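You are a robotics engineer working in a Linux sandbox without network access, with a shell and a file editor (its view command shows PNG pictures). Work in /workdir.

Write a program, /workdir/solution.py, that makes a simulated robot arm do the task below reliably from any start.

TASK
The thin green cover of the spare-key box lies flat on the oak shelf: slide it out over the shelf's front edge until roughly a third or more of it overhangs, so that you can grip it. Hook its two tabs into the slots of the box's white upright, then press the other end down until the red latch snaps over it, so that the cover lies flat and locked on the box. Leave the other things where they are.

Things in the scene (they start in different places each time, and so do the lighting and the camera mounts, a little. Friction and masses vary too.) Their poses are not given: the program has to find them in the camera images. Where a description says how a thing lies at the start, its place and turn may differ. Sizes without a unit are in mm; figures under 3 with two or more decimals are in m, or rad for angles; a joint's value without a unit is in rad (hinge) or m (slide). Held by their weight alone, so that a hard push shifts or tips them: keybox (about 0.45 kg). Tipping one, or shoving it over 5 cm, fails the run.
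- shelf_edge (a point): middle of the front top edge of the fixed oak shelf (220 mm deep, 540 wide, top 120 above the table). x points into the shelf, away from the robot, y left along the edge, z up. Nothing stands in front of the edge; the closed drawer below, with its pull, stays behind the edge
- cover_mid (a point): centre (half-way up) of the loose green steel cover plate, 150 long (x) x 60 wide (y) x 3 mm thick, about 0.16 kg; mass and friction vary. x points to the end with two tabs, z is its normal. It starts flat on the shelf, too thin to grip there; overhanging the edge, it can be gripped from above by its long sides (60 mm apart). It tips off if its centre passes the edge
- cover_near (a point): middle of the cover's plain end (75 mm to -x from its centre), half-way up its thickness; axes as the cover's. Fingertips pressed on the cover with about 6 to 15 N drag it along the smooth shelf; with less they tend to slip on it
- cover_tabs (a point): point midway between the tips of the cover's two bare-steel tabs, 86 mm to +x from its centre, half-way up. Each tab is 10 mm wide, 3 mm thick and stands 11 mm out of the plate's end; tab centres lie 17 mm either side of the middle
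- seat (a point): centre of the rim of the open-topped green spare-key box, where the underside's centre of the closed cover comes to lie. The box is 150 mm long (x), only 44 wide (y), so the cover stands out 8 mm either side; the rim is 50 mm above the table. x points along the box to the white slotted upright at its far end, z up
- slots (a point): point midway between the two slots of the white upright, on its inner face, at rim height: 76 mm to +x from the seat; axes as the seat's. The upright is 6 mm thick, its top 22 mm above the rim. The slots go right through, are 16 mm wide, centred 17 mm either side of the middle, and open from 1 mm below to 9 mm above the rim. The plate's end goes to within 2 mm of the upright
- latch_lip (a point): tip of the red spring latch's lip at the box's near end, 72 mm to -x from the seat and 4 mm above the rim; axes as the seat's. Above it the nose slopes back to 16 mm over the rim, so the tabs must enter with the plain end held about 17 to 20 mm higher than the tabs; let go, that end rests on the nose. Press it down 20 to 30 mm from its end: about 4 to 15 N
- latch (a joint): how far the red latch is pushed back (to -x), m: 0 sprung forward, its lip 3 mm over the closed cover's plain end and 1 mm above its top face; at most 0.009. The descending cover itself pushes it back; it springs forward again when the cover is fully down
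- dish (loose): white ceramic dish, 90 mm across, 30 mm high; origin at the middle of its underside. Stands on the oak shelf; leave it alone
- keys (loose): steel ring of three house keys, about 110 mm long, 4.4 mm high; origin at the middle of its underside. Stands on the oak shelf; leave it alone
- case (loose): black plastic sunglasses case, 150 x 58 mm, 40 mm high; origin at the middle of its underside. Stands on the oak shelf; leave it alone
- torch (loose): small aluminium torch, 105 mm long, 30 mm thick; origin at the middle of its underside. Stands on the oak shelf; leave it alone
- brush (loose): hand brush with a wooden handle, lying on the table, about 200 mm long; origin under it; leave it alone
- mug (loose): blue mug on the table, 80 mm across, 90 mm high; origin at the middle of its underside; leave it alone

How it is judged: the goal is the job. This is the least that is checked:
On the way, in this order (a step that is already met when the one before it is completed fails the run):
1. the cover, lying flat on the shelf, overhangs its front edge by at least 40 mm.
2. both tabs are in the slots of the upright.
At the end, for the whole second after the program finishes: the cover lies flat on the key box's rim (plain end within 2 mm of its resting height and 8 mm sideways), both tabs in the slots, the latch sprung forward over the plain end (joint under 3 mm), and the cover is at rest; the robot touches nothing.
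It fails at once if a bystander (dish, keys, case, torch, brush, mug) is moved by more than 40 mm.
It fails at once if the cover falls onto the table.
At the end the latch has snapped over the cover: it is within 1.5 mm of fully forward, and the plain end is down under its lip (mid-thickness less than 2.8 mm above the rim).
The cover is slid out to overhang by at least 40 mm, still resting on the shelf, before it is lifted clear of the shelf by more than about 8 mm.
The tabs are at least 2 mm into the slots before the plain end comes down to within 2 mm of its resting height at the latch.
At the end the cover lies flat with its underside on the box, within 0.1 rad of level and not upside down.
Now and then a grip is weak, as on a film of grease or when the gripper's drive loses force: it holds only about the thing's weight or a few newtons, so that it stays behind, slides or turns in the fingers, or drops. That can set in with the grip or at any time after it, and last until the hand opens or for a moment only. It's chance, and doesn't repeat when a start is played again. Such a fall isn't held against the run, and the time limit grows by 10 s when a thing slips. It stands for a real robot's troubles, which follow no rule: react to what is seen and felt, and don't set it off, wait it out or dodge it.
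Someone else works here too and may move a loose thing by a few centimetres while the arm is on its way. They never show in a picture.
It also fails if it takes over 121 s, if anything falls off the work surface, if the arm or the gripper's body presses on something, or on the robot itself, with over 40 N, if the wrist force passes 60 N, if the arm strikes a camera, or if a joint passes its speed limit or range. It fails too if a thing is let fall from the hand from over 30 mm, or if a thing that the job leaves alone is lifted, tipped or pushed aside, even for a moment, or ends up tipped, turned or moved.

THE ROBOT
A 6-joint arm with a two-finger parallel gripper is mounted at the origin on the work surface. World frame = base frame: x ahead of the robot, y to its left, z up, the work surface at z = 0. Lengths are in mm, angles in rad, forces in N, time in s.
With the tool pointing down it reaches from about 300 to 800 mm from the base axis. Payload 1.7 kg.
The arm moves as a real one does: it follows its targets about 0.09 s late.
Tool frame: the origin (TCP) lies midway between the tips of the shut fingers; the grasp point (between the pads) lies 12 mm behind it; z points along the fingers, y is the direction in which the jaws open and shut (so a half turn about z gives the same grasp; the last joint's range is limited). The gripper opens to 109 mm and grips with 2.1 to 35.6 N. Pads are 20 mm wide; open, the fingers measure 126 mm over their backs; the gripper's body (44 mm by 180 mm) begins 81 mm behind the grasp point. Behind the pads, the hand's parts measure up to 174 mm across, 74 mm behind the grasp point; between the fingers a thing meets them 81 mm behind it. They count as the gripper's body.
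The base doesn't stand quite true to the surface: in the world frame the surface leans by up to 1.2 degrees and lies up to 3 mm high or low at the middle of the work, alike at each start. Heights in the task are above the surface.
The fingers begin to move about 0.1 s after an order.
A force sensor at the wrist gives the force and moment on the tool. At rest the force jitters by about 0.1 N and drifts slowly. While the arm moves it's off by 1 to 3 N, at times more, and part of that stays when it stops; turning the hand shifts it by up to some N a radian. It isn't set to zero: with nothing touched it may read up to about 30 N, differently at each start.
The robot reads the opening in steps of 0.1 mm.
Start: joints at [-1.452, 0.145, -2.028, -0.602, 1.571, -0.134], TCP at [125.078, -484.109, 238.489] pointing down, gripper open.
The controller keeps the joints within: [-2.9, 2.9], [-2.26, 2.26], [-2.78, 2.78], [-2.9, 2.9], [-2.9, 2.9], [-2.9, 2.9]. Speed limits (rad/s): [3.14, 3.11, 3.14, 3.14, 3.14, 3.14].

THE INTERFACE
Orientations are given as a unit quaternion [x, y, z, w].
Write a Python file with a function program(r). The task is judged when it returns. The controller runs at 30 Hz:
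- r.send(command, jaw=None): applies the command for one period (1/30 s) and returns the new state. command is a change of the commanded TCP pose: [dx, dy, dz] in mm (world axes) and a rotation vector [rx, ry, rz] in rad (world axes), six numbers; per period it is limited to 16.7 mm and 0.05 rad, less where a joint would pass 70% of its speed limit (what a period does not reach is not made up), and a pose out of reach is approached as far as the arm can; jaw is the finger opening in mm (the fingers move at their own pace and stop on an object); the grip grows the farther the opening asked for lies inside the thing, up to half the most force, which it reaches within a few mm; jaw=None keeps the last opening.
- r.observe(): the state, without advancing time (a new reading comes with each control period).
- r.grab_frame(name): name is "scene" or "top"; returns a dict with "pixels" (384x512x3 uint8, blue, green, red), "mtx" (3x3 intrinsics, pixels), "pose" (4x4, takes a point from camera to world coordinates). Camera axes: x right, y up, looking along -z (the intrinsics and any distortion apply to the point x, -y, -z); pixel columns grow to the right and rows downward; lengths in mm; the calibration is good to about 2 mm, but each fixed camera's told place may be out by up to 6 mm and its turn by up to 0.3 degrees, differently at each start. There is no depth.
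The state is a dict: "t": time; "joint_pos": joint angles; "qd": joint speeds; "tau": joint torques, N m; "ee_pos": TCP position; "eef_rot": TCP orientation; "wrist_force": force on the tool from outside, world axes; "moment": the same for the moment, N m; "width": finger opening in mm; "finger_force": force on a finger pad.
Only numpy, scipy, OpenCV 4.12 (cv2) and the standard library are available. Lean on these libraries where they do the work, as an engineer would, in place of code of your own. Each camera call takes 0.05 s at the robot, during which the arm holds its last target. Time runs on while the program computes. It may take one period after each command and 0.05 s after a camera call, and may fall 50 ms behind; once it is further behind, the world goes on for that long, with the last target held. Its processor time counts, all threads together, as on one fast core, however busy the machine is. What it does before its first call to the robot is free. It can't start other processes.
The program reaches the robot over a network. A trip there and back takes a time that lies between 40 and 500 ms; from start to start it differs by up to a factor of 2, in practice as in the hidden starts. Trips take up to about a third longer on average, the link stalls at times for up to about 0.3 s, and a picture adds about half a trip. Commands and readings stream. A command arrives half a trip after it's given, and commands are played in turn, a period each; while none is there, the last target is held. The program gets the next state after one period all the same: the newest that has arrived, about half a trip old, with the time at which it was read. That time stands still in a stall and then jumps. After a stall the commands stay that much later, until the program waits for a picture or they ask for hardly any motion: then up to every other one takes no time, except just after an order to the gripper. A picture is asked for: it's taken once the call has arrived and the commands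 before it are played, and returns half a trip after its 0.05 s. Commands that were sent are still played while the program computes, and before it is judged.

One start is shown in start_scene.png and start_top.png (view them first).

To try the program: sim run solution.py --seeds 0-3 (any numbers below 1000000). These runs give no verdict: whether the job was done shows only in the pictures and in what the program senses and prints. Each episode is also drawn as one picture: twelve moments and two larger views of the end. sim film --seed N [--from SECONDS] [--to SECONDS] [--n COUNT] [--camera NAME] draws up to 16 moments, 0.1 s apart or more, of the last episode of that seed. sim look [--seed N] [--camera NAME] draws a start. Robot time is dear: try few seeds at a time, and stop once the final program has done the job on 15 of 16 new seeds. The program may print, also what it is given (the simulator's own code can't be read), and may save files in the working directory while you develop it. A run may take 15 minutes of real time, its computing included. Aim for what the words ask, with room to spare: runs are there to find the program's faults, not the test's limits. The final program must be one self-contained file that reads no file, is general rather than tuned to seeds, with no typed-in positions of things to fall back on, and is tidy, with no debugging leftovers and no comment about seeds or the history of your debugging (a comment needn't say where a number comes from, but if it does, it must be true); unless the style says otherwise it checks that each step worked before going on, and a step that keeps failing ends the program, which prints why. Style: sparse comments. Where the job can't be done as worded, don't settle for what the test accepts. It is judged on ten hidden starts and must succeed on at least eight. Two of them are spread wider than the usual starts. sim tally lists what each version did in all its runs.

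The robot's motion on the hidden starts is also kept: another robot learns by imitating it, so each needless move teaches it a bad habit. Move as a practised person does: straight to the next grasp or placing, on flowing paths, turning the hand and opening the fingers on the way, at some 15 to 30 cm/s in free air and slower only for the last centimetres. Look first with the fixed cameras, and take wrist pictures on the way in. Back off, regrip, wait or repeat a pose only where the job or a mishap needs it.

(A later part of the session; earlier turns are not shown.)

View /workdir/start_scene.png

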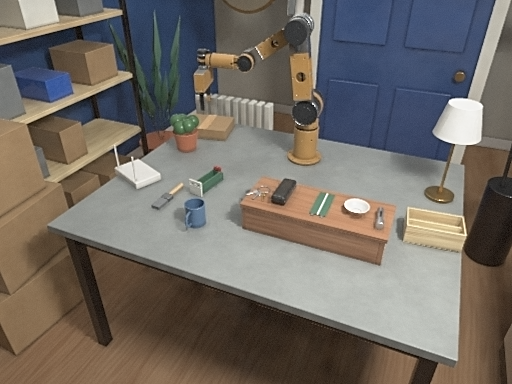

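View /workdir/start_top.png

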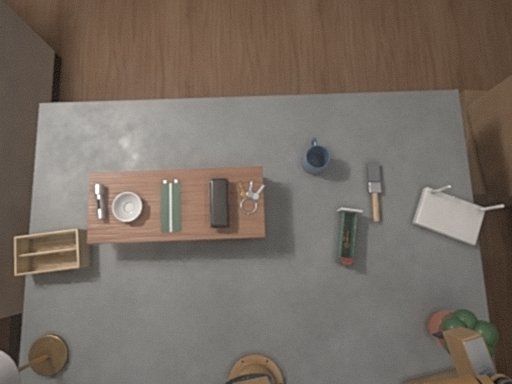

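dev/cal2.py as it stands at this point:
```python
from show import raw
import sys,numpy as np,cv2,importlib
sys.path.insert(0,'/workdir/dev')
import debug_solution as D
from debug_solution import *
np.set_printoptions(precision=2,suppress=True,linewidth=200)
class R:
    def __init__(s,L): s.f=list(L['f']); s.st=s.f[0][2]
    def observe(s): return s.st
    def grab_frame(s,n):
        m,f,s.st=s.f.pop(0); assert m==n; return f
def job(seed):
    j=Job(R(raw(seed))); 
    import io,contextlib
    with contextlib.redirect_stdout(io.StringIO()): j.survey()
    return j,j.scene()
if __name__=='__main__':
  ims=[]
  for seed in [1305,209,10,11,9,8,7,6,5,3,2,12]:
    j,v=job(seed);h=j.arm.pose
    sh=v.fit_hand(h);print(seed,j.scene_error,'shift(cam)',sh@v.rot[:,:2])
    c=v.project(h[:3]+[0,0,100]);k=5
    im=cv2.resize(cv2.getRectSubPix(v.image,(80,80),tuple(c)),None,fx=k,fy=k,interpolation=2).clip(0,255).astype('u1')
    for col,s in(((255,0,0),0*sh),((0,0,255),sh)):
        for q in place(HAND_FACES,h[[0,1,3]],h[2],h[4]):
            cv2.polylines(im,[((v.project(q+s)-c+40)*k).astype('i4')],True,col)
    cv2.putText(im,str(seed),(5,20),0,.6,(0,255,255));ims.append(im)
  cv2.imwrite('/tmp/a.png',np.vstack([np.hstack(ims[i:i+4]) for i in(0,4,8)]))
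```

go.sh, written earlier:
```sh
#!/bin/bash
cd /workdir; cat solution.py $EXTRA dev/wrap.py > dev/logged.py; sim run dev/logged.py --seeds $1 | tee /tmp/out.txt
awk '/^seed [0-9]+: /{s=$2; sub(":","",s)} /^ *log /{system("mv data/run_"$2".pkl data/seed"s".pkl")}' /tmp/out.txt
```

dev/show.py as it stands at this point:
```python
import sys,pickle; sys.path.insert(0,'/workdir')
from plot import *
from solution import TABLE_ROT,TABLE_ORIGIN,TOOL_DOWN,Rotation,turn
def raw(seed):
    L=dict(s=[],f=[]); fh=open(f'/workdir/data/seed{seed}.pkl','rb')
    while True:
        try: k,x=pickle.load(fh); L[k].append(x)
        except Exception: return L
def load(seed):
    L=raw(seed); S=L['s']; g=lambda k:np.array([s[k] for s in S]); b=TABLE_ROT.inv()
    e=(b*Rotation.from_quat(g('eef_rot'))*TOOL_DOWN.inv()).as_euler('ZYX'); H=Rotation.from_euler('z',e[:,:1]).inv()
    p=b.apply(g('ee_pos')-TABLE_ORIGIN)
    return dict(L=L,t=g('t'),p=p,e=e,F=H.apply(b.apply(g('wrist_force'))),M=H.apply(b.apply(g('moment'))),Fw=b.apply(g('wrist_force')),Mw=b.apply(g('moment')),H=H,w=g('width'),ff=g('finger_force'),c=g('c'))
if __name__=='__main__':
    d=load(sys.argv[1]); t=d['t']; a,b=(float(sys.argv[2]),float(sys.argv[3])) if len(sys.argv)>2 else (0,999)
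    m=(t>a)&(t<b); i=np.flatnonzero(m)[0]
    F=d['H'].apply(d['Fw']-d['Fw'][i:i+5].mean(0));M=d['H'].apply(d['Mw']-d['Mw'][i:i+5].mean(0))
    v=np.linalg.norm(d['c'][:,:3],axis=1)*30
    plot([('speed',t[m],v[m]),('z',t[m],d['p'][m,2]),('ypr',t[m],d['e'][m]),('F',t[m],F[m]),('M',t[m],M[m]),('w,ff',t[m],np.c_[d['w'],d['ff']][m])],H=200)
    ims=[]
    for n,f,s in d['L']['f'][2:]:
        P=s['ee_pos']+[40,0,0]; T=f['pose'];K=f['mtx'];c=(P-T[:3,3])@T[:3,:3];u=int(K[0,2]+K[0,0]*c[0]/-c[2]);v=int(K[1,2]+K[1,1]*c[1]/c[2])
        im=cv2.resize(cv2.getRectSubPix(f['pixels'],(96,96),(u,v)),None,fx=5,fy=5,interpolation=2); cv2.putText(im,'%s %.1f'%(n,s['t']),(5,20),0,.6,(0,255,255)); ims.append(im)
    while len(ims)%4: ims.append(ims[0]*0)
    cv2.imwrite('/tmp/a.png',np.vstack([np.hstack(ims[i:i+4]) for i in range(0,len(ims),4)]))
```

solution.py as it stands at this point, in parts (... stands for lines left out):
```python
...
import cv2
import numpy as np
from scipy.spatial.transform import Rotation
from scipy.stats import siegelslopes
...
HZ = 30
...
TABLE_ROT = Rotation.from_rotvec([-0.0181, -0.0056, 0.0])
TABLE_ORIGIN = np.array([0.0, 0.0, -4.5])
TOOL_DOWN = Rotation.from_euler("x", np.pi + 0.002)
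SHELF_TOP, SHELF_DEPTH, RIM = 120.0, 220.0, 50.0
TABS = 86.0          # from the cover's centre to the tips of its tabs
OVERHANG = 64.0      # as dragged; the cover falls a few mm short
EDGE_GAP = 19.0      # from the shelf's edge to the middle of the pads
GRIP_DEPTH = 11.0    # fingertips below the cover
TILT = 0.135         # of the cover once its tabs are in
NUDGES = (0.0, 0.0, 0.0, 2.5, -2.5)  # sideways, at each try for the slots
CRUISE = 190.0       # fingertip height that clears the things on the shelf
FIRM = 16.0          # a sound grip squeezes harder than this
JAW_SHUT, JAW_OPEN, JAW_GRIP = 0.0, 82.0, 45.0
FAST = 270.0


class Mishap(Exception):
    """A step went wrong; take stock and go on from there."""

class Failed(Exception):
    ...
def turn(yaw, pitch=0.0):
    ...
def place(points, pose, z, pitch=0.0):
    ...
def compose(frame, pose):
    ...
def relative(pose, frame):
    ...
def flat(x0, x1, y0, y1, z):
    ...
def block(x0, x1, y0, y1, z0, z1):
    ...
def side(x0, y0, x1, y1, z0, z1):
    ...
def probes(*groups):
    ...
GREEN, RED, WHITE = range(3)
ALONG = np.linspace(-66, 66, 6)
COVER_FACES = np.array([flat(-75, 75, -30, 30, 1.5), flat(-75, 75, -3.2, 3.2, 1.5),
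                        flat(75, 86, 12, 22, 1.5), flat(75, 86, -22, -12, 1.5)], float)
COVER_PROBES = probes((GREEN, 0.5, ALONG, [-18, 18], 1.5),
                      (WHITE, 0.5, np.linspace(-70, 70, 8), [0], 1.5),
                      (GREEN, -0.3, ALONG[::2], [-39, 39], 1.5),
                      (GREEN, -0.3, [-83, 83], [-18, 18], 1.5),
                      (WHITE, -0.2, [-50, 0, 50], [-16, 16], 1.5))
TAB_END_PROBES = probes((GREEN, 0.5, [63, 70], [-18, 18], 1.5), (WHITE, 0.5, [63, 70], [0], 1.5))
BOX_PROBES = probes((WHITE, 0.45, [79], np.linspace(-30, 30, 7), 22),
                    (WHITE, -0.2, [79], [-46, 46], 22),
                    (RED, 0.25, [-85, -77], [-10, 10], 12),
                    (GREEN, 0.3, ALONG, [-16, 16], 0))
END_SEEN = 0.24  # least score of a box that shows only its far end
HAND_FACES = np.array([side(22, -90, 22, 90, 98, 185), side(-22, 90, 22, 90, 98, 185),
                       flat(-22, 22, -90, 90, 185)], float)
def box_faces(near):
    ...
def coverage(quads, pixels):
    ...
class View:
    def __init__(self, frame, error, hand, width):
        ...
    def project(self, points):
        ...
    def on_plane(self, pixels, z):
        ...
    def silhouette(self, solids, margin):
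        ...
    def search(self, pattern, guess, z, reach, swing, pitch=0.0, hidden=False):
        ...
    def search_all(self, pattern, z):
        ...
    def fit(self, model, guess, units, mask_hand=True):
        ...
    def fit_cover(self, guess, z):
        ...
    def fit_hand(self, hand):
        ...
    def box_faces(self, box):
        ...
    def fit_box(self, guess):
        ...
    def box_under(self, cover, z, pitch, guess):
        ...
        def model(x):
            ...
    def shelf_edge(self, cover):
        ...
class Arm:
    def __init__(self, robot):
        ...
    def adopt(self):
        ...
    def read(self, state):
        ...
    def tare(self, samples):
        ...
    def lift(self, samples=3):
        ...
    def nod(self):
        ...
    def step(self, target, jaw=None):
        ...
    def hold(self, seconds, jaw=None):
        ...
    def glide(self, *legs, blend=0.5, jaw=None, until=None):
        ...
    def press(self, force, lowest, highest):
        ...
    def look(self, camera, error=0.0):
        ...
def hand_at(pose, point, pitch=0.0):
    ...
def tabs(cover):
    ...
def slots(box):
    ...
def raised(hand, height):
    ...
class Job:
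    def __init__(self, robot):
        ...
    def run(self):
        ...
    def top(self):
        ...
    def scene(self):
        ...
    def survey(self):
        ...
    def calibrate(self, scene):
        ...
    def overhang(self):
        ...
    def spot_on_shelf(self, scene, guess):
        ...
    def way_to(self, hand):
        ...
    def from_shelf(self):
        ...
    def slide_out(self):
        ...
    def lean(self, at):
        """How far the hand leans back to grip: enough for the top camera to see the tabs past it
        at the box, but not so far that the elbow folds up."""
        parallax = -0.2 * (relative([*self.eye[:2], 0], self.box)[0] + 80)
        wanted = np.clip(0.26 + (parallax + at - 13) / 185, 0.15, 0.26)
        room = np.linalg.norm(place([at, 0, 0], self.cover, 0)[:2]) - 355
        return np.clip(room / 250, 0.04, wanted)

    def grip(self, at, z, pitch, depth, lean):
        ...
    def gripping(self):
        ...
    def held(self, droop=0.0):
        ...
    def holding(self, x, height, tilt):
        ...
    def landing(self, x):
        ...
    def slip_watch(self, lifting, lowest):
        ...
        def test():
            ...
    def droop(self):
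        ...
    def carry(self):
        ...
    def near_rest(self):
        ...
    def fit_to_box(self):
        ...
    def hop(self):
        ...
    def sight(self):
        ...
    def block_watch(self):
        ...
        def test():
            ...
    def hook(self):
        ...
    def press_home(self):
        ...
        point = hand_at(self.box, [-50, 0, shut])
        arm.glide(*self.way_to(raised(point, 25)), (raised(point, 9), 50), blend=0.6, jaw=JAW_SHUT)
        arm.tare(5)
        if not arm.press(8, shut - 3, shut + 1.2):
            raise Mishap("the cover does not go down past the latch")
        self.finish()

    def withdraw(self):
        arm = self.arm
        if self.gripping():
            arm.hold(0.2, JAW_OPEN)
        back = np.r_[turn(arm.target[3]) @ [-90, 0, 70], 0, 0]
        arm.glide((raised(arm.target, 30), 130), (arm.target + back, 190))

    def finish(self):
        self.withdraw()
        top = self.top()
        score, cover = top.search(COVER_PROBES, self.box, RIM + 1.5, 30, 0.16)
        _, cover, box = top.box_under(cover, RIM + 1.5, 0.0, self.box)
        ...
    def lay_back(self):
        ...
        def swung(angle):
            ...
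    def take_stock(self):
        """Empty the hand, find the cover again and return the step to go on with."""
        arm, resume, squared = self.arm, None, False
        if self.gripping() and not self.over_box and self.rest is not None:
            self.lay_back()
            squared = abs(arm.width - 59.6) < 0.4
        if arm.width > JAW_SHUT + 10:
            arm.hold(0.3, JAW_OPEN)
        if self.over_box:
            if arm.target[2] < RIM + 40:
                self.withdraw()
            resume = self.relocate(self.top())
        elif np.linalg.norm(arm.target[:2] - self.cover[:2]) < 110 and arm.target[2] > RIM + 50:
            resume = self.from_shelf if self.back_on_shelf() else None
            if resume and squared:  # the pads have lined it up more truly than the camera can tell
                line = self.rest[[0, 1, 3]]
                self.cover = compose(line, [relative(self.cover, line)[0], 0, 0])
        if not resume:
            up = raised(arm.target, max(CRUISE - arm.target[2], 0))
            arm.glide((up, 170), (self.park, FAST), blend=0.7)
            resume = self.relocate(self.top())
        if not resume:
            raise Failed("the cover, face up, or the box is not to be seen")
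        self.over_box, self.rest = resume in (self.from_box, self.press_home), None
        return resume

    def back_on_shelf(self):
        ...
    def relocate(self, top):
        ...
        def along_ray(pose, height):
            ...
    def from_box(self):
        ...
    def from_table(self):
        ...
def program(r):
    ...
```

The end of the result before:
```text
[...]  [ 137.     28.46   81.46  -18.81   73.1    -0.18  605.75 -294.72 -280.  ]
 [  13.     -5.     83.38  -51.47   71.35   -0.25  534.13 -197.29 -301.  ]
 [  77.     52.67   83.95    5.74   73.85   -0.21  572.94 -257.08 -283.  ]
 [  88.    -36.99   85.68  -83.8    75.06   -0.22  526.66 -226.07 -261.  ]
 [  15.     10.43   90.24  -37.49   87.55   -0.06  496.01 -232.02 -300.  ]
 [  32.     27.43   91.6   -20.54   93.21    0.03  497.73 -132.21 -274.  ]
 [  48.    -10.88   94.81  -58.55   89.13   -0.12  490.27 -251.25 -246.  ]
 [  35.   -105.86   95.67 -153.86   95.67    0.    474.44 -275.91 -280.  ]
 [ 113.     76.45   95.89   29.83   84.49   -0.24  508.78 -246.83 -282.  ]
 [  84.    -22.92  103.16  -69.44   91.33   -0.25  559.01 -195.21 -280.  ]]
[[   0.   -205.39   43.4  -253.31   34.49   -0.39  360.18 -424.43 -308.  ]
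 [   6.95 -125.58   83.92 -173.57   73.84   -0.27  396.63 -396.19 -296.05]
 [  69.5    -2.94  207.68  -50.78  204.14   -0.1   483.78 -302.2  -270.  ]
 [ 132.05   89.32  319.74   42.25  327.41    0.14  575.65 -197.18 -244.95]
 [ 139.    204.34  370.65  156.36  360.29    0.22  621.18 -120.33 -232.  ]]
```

```bash
cd /workdir && python3 - <<'E'
s=open('dev/debug_solution.py').read()
def rep(a,b):
    global s
    assert s.count(a)==1,a
    s=s.replace(a,b)
rep("JAW_SHUT, JAW_OPEN, JAW_GRIP = 0.0, 82.0, 45.0","JAW_SHUT, JAW_GRIP, JAW_LOOSE, JAW_OPEN = 0.0, 45.0, 67.0, 82.0")
rep("""    def withdraw(self):
        arm = self.arm
        if self.gripping():
            arm.hold(0.2, JAW_OPEN)
        back = np.r_[turn(arm.target[3]) @ [-90, 0, 70], 0, 0]
""","""    def withdraw(self):
        \"\"\"The box may stand close beside the shelf, so open only a little and back off along its side.\"\"\"
        arm = self.arm
        if self.gripping():
            arm.hold(0.2, JAW_LOOSE)
        back = np.r_[turn(self.edge[2]) @ [-90, 0, 70], 0, 0]
""")
rep("""        if arm.width > JAW_SHUT + 10:
            arm.hold(0.3, JAW_OPEN)
""","""        if arm.width > JAW_SHUT + 10:
            arm.hold(0.3, JAW_LOOSE if self.over_box else JAW_OPEN)
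""")
rep("(parallax + at - 13) / 185","(parallax + at - 2) / 185")
open('dev/debug_solution.py','w').write(s)
E
dev/go.sh 412,120; cd dev; python3 show.py 120 12 24; cp /tmp/a.png /tmp/a1.png; python3 show.py 412 12 24; python3 -c "
import cv2,numpy as np;cv2.imwrite('/tmp/a.png',np.vstack([cv2.imread('/tmp/a.png'),cv2.imread('/tmp/a1.png')]))"
```

View /tmp/p.png

View /tmp/a.png

```text
seed 412: ran (23.23 s, 0.22 s of it while the program computed)
  peaks (forces smoothed over 0.04 s; joint_speed as a share of its limit): {'wrist_N': 17.91, 'joint_speed': 0.4}
  printed:
    log 69114215
    survey [567.141 153.492  -0.023] [ 573.478 -170.004   -0.279] [463.587 167.77   -0.077] [ 0.882 -4.74   0.881]
    calib [-7.219  1.974  0.   ]
    shelf look 5.9 0.85 [-0.231 -0.269  0.006] -29.128923507674003
    drag 14.71682047038376 0.06059437537248813 -5.756465660386373
    shelf look 9.7 0.73 [ 0.542 -2.494 -0.004] 63.458174244858476
    grip 11.9 -30.720390126879582 59.598 17.790816128253937 [-0.158 -0.289 -0.25  -0.     0.001]
    sight 15.9 0.46 0.82 [ 0.354  1.958 -0.026] [ 0.167 -0.272 -0.002] -0.33596483846438296
    end 21.7 0.915496795248085 [11.65  -0.376 -0.001] [ 1.663 -0.808  0.017]
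    The cover is latched on the box.
seed 120: stopped at 33.90 s: the force at the wrist passed 60 N (33.9 s, 0.23 s of it while the program computed)
  peaks (forces smoothed over 0.04 s; joint_speed as a share of its limit): {'wrist_N': 60.17, 'joint_speed': 0.34}
  printed:
    log 61404105
    survey [613.984 105.473   0.026] [ 534.555 -223.992   -0.167] [505.468 101.728   0.03 ] [ 1.259  4.409 -3.882]
    calib [-4.686 -4.856  0.   ]
    shelf look 5.5 0.98 [ 0.144 -0.215 -0.001] -33.72361371329259
    drag 12.607060624984715 -0.005332517189778164 0.5065891330289256
    shelf look 9.5 0.82 [ 2.038 -0.897 -0.005] 61.96238897719512
    grip 11.6 -32.229035409800154 59.598 17.818101346492767 [-0.259  0.227 -0.408  0.     0.001]
    droop 13.4 0.15000000000000002 0.9298468082522352
    sight 17.2 0.47 0.96 [-0.912  0.779 -0.012] [-0.091 -2.037 -0.005] -0.21559927355816333
    blocked? 19.5 [ 0.773 -0.393 -0.009] [12.082  1.474  0.01 ]
    19.5 s: the tabs missed the slots
    sight 21.1 0.52 0.92 [-1.32  -0.883 -0.011] [14.565  3.523 -0.047] -0.5256091274911863
    sight 22.7 0.51 0.69 [-0.341  1.22  -0.028] [0.126 0.013 0.006] -0.45974927368876495
    blocked? 24.2 [-6.114 -2.647 -0.048] [-0.485  1.696  0.047]
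    24.2 s: the tabs missed the slots
    25.0 s: the cover may sit askew in the fingers
    relocate 0.4144196100533009 [ 559.   -220.     -0.12] -28.380222243213996 -7.000103423675639 0.029688529197066577
    grip 30.9 -36 59.598 17.800283432006836 [ 0.01  -0.173  0.077 -0.    -0.   ]
    sight 32.8 0.52 0.91 [-0.983  1.566  0.025] [ 0.608 -2.665 -0.004] -0.10919184583471964
seed 120 drawn, picture: /workdir/pics/film_92_120.png
seed 412 drawn, picture: /workdir/pics/film_92_412.png
2 run
```

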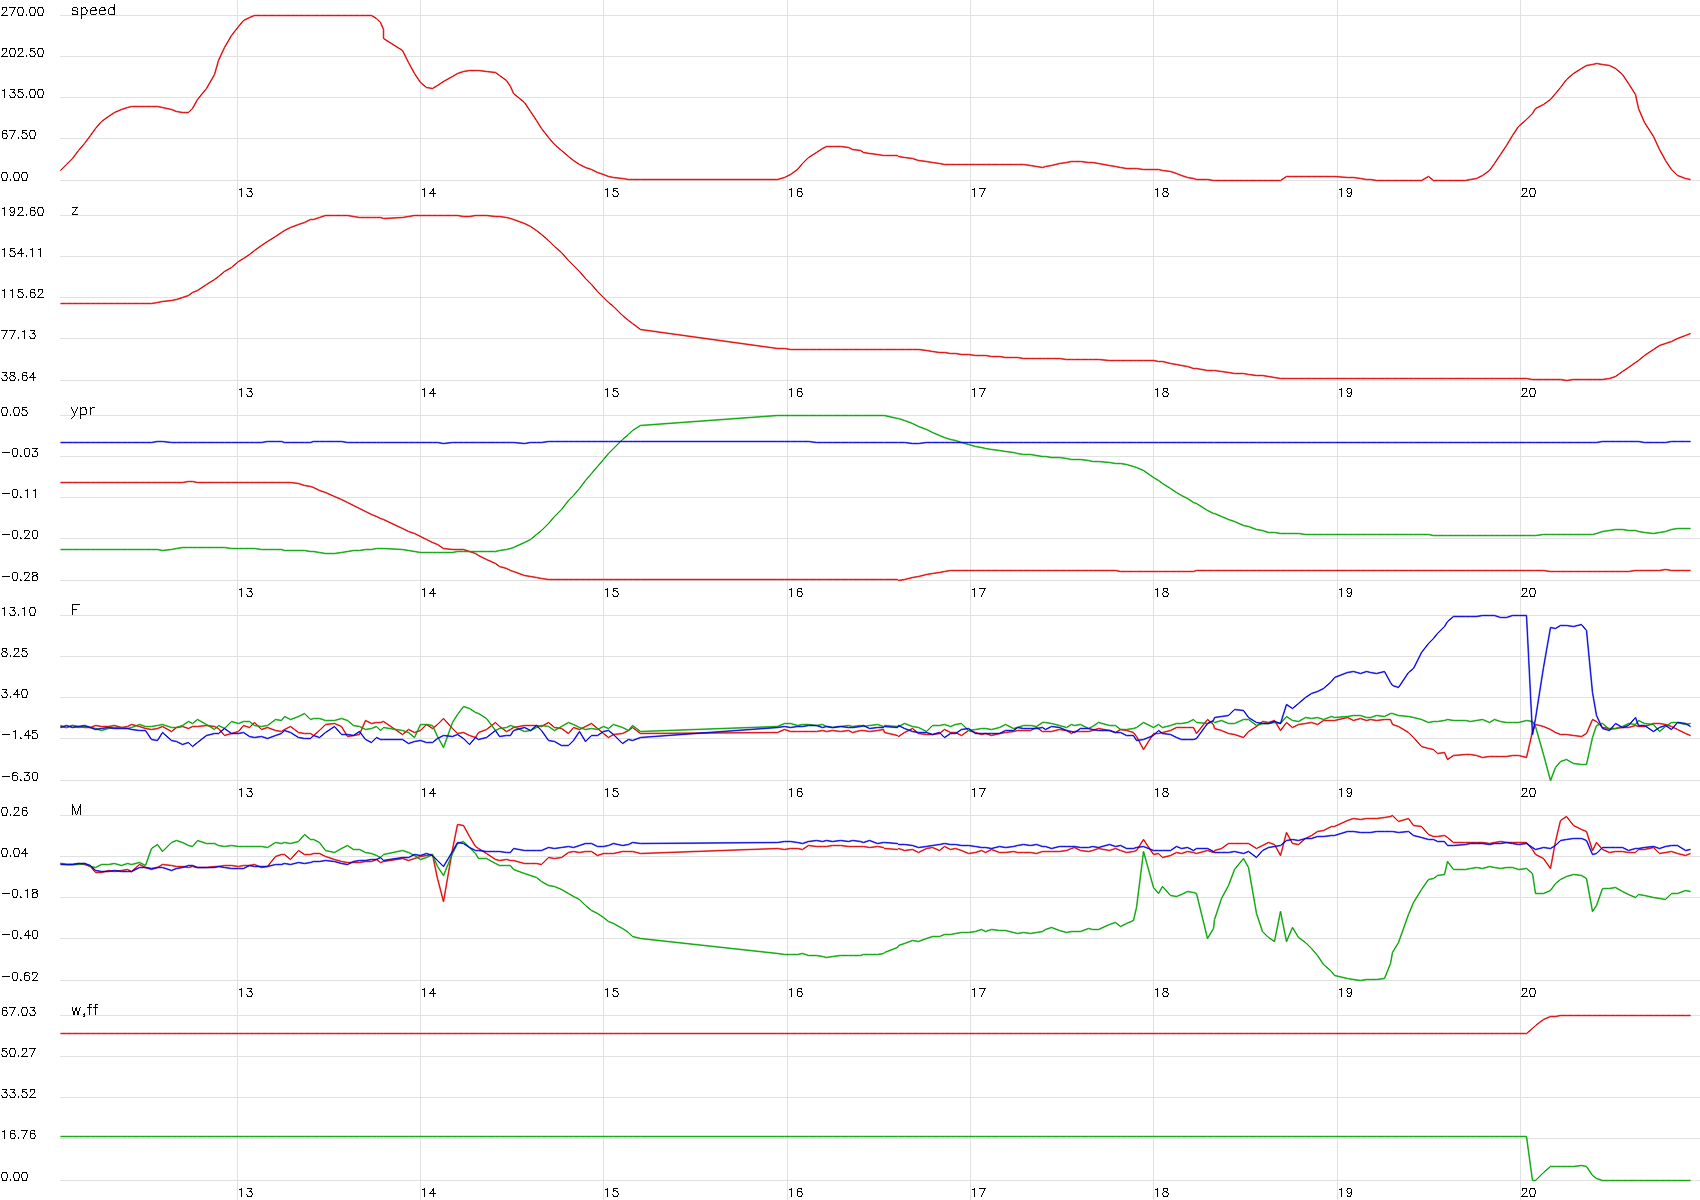

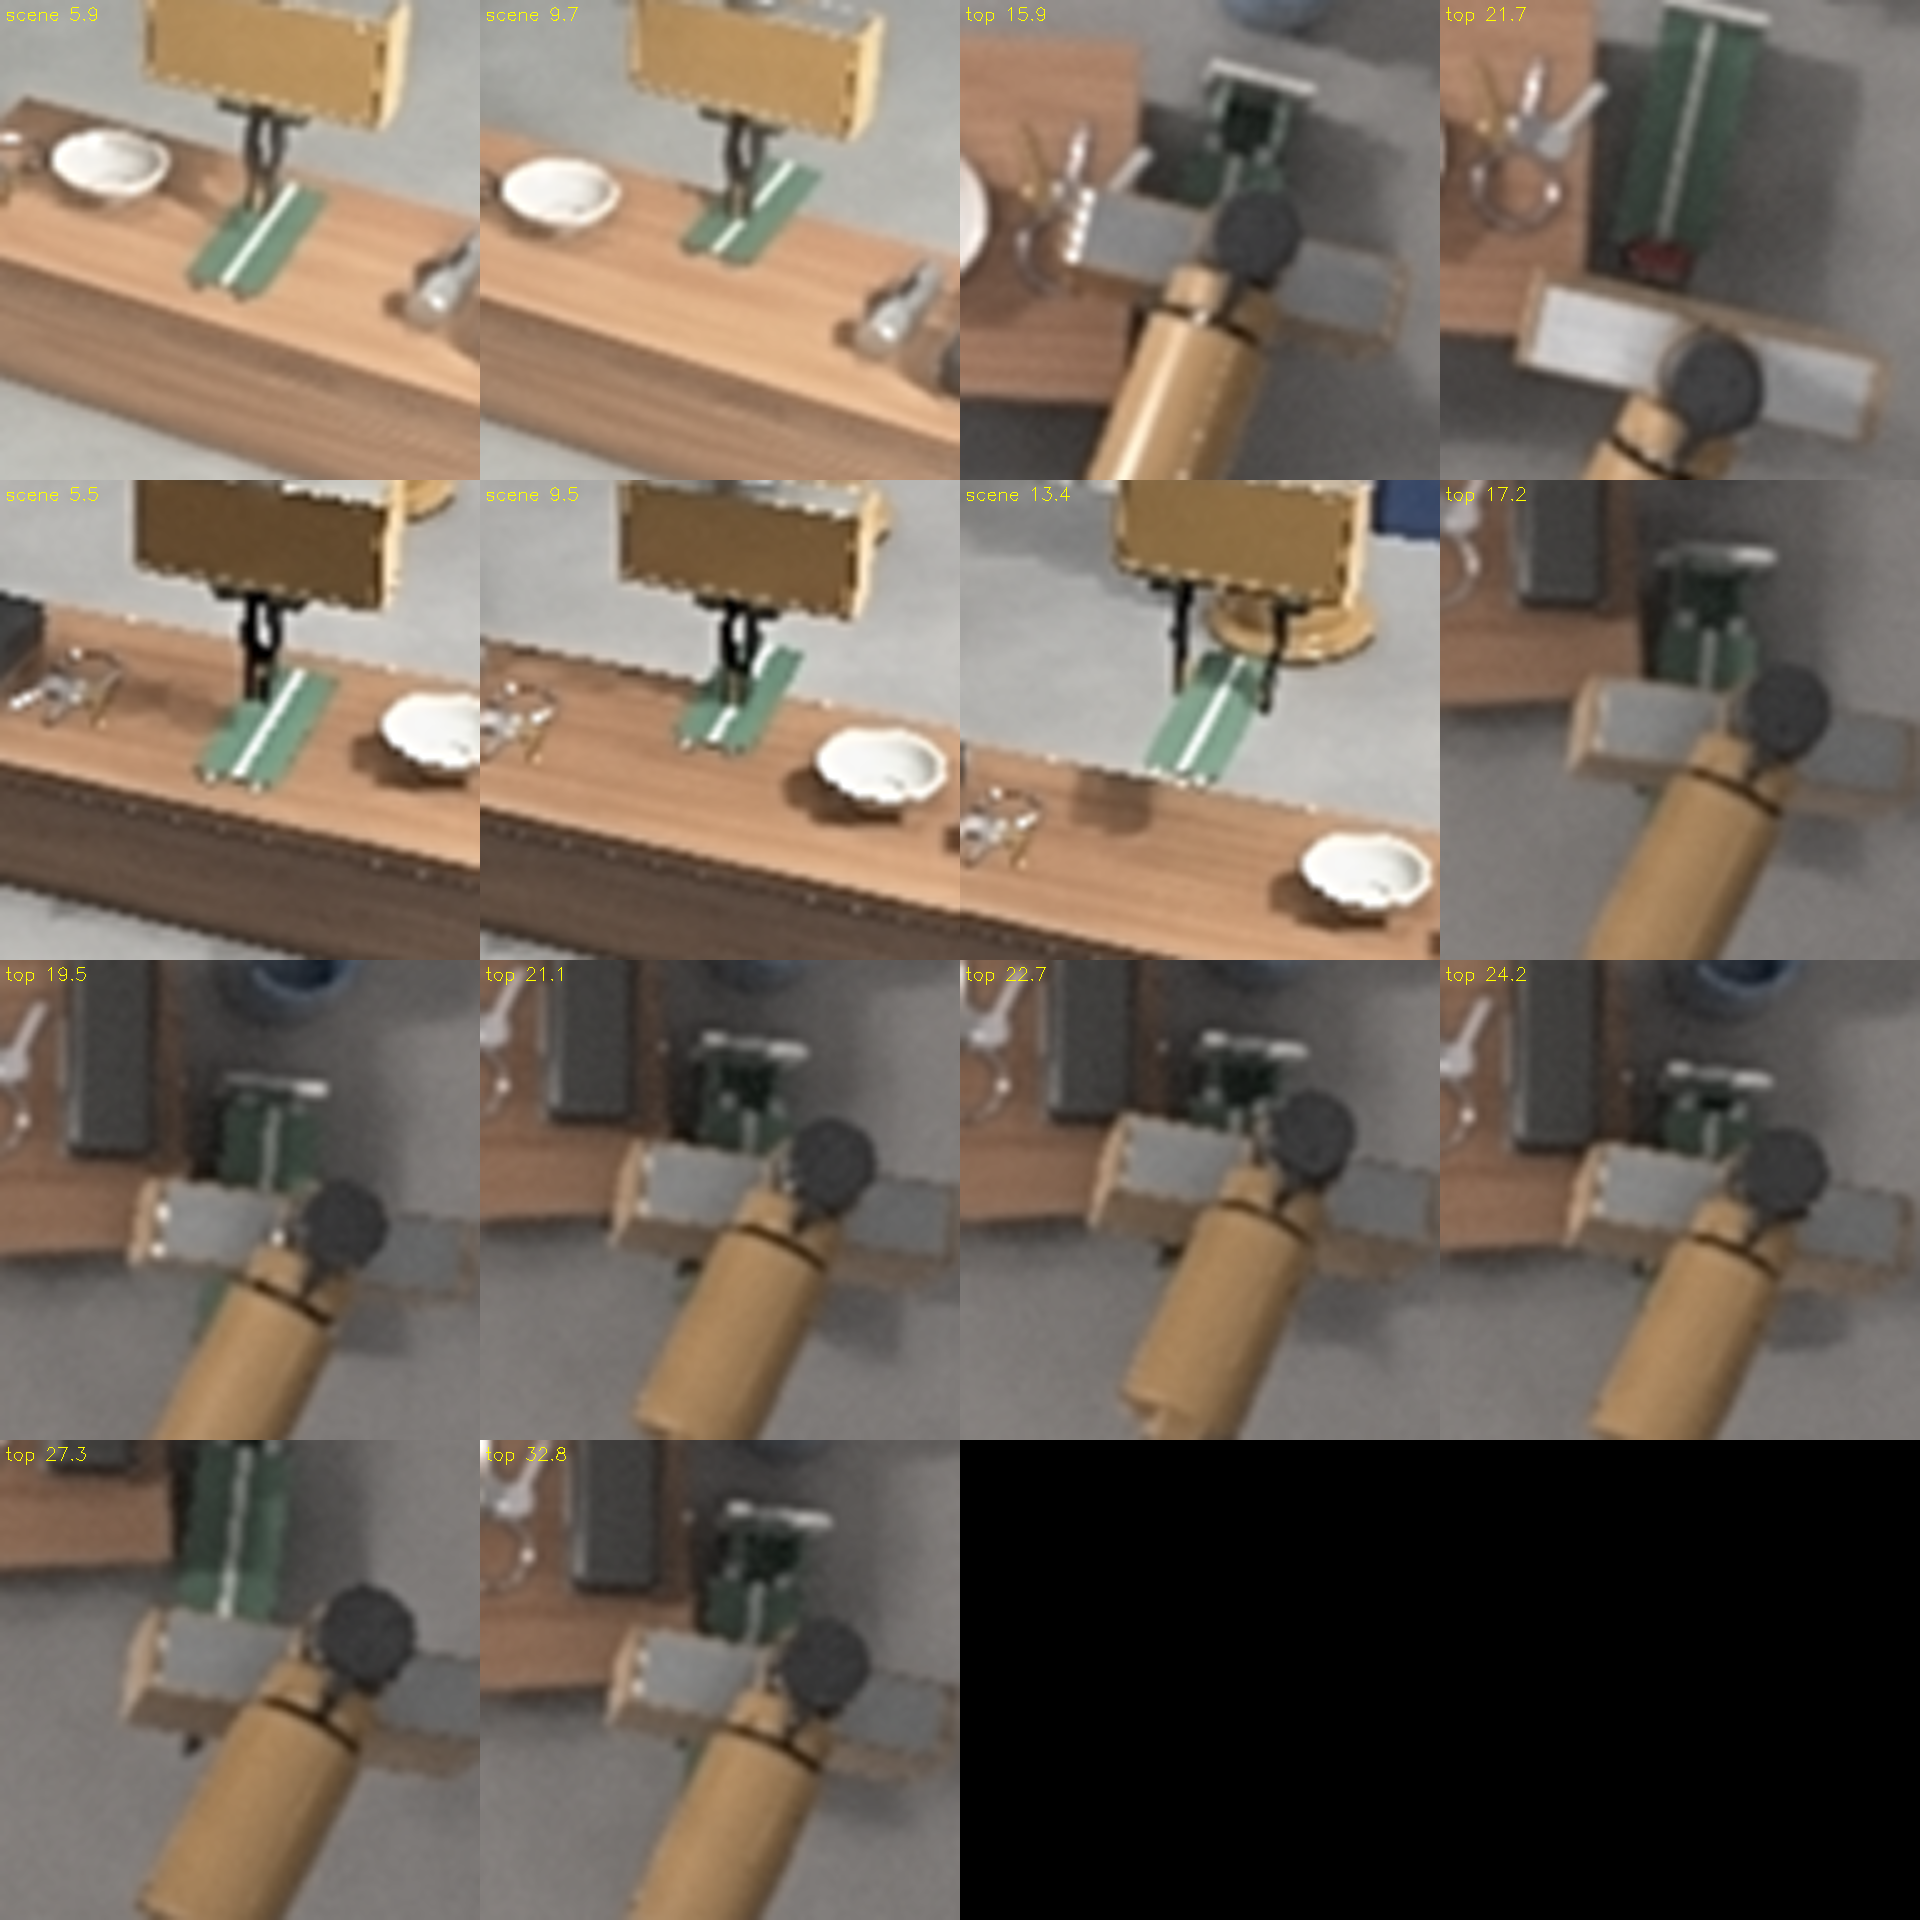

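```bash
cd /workdir/dev; cp ../data/seed120.pkl ../data/seed1120.pkl; python3 show.py 120 11.5 25; python3 - <<'E'
from show import *
np.set_printoptions(precision=2,suppress=True,linewidth=200)
d=load(120);t=d['t']
i=np.flatnonzero(t>32.7)[0]
F=d['H'].apply(d['Fw']-d['Fw'][i:i+5].mean(0));M=d['H'].apply(d['Mw']-d['Mw'][i:i+5].mean(0))
for k in np.flatnonzero((t>33.2)): print('%.2f'%t[k],d['p'][k].round(1),d['e'][k],F[k].round(1),M[k],round(d['ff'][k],1))
E
```

View /tmp/p.png

```text
33.23 [ 480.7 -198.1   67.4] [-0.21  0.11  0.  ] [-0.2 -0.2 -0.1] [-0.01 -0.   -0.  ] 17.8
33.26 [ 480.9 -198.1   67.5] [-0.21  0.11 -0.  ] [ 0.  -0.2  0.2] [-0.01  0.01 -0.01] 17.8
33.30 [ 481.2 -198.3   67.8] [-0.21  0.1  -0.  ] [-0.2 -0.2 -0.1] [-0.01  0.03  0.  ] 17.8
33.33 [ 481.6 -198.5   67.9] [-0.21  0.1  -0.  ] [-0.5  0.  -0.7] [-0.01  0.04 -0.  ] 17.8
33.36 [ 482.4 -199.    68.1] [-0.21  0.1  -0.  ] [-0.2  0.4 -0.6] [-0.01  0.05 -0.01] 17.8
33.39 [ 483.4 -199.3   68.1] [-0.21  0.1  -0.  ] [ 0.2  0.  -0.4] [-0.04  0.06 -0.01] 17.8
33.42 [ 484.8 -199.6   67.9] [-0.22  0.09 -0.  ] [ 0.2 -0.2 -0.4] [-0.02  0.05 -0.01] 17.8
33.46 [ 486.2 -200.    67.5] [-0.22  0.09 -0.  ] [-0.3 -0.3 -0.4] [-0.03  0.06 -0.01] 17.8
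33.48 [ 487.4 -200.3   67.1] [-0.22  0.08 -0.  ] [-0.4  0.  -0.4] [-0.03  0.06 -0.02] 17.8
33.52 [ 489.2 -200.7   66.3] [-0.23  0.08 -0.  ] [-0.  -0.5 -0.3] [-0.03  0.05 -0.02] 17.8
33.56 [ 490.5 -201.1   65.6] [-0.23  0.08 -0.  ] [-0.1  0.  -0.3] [-0.03  0.05 -0.01] 17.8
33.59 [ 491.7 -201.4   64.9] [-0.23  0.07 -0.  ] [-0.2 -0.1  0.1] [-0.03  0.05 -0.01] 17.8
33.62 [ 492.9 -201.8   64.3] [-0.23  0.07 -0.  ] [-0.  -0.2  0.2] [-0.03  0.05 -0.02] 17.8
33.66 [ 494.1 -202.2   63.8] [-0.23  0.07 -0.  ] [-0.3 -0.1  0.3] [-0.02  0.05 -0.02] 17.8
33.69 [ 495.  -202.7   63.2] [-0.23  0.07 -0.  ] [-15.2  -0.5   8.2] [0.21 2.29 0.64] 25.8
```

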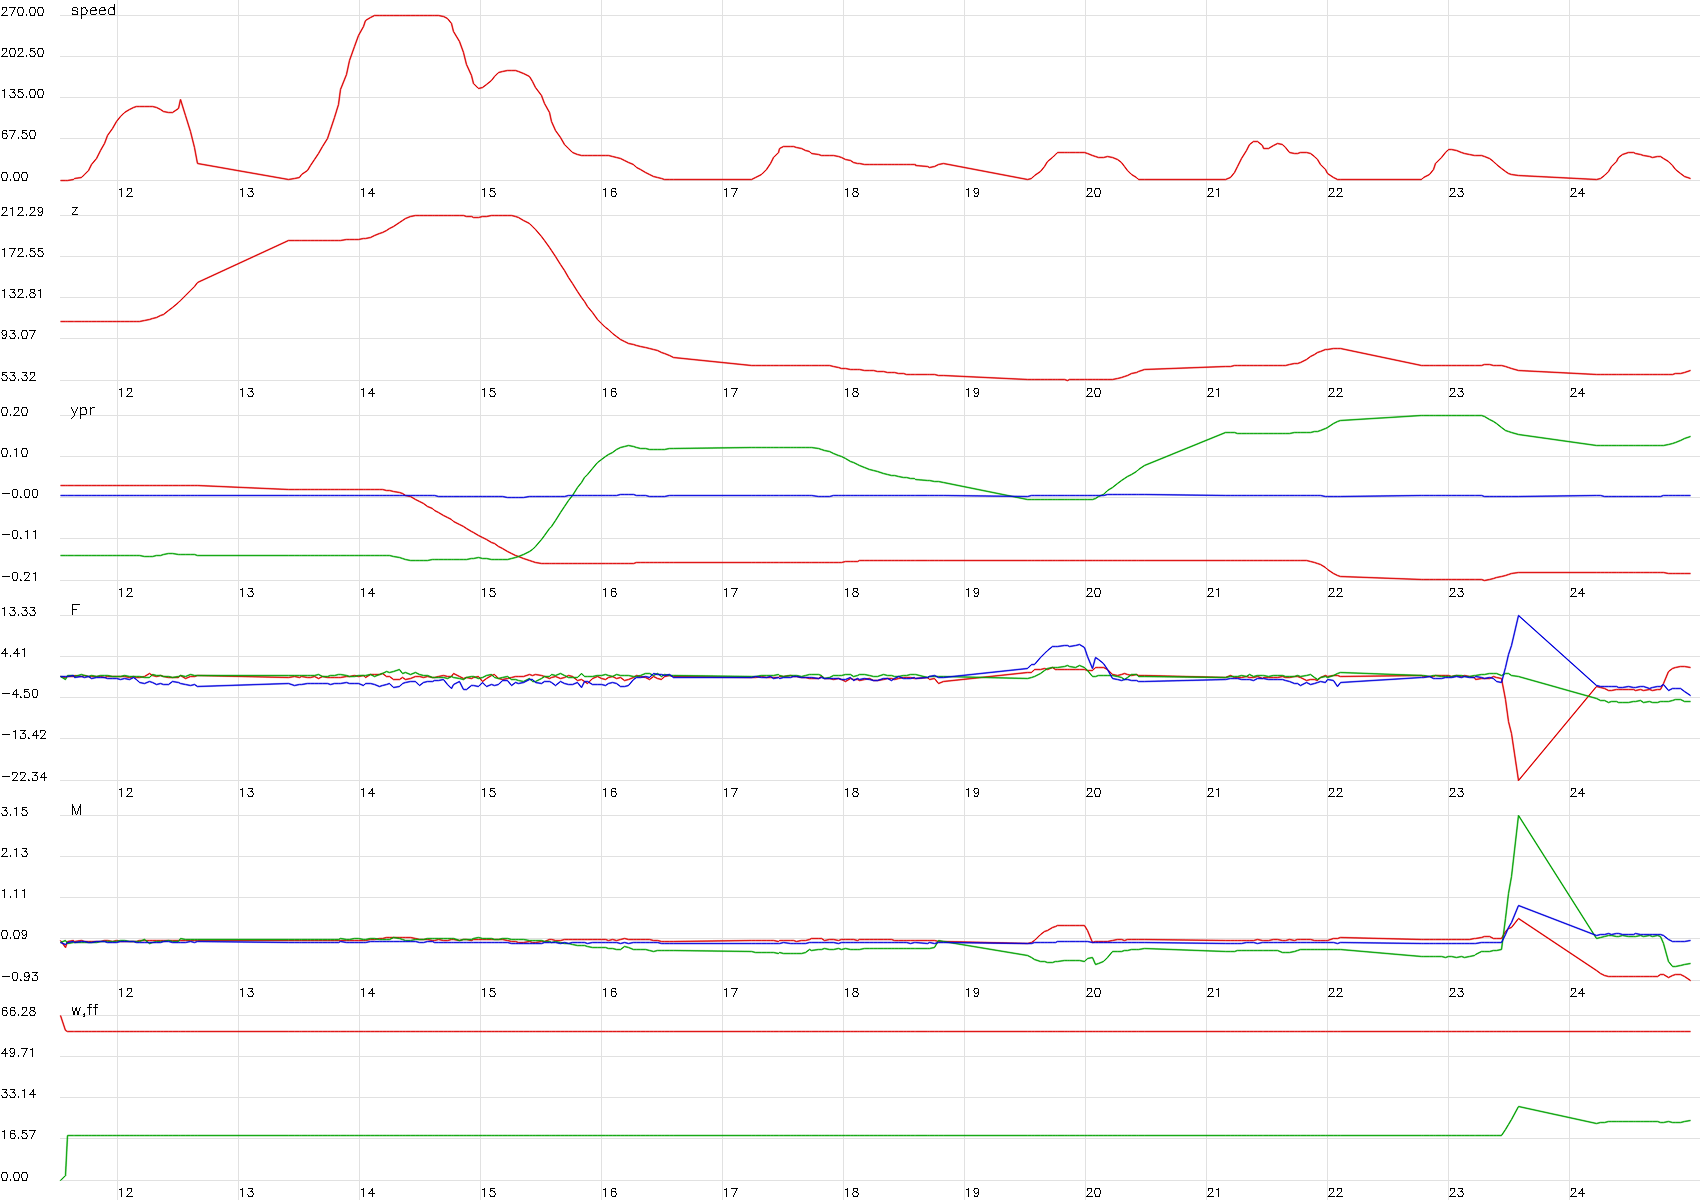

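```bash
cd /workdir/dev; python3 - <<'E'
from cal2 import *
j,v=job(1120)
L=raw(1120);ims=[]
for k in (0,5,6):
    n,f,s=L['f'][k]
    im=f['pixels']
    w=View(f,np.zeros(3),j.park,80);c=w.project([*slots(j.box)[:2],50])+[0,8]
    z=cv2.resize(cv2.getRectSubPix(im,(48,48),tuple(c)),None,fx=12,fy=12,interpolation=2)
    z=(255*(z/255.)**0.6).astype('u1')
    cv2.polylines(z,[((w.project(place(flat(76,82,-34,34,22),j.box,RIM))-c+24)*12).astype('i4')],True,(0,0,255))
    cv2.putText(z,'%s %.1f'%(n,s['t']),(5,20),0,.6,(0,255,255));ims.append(z)
print(j.end_error)
cv2.imwrite('/tmp/a.png',np.hstack(ims))
E
```

View /tmp/a.png

```text
[-0.37  2.04  0.04]
```

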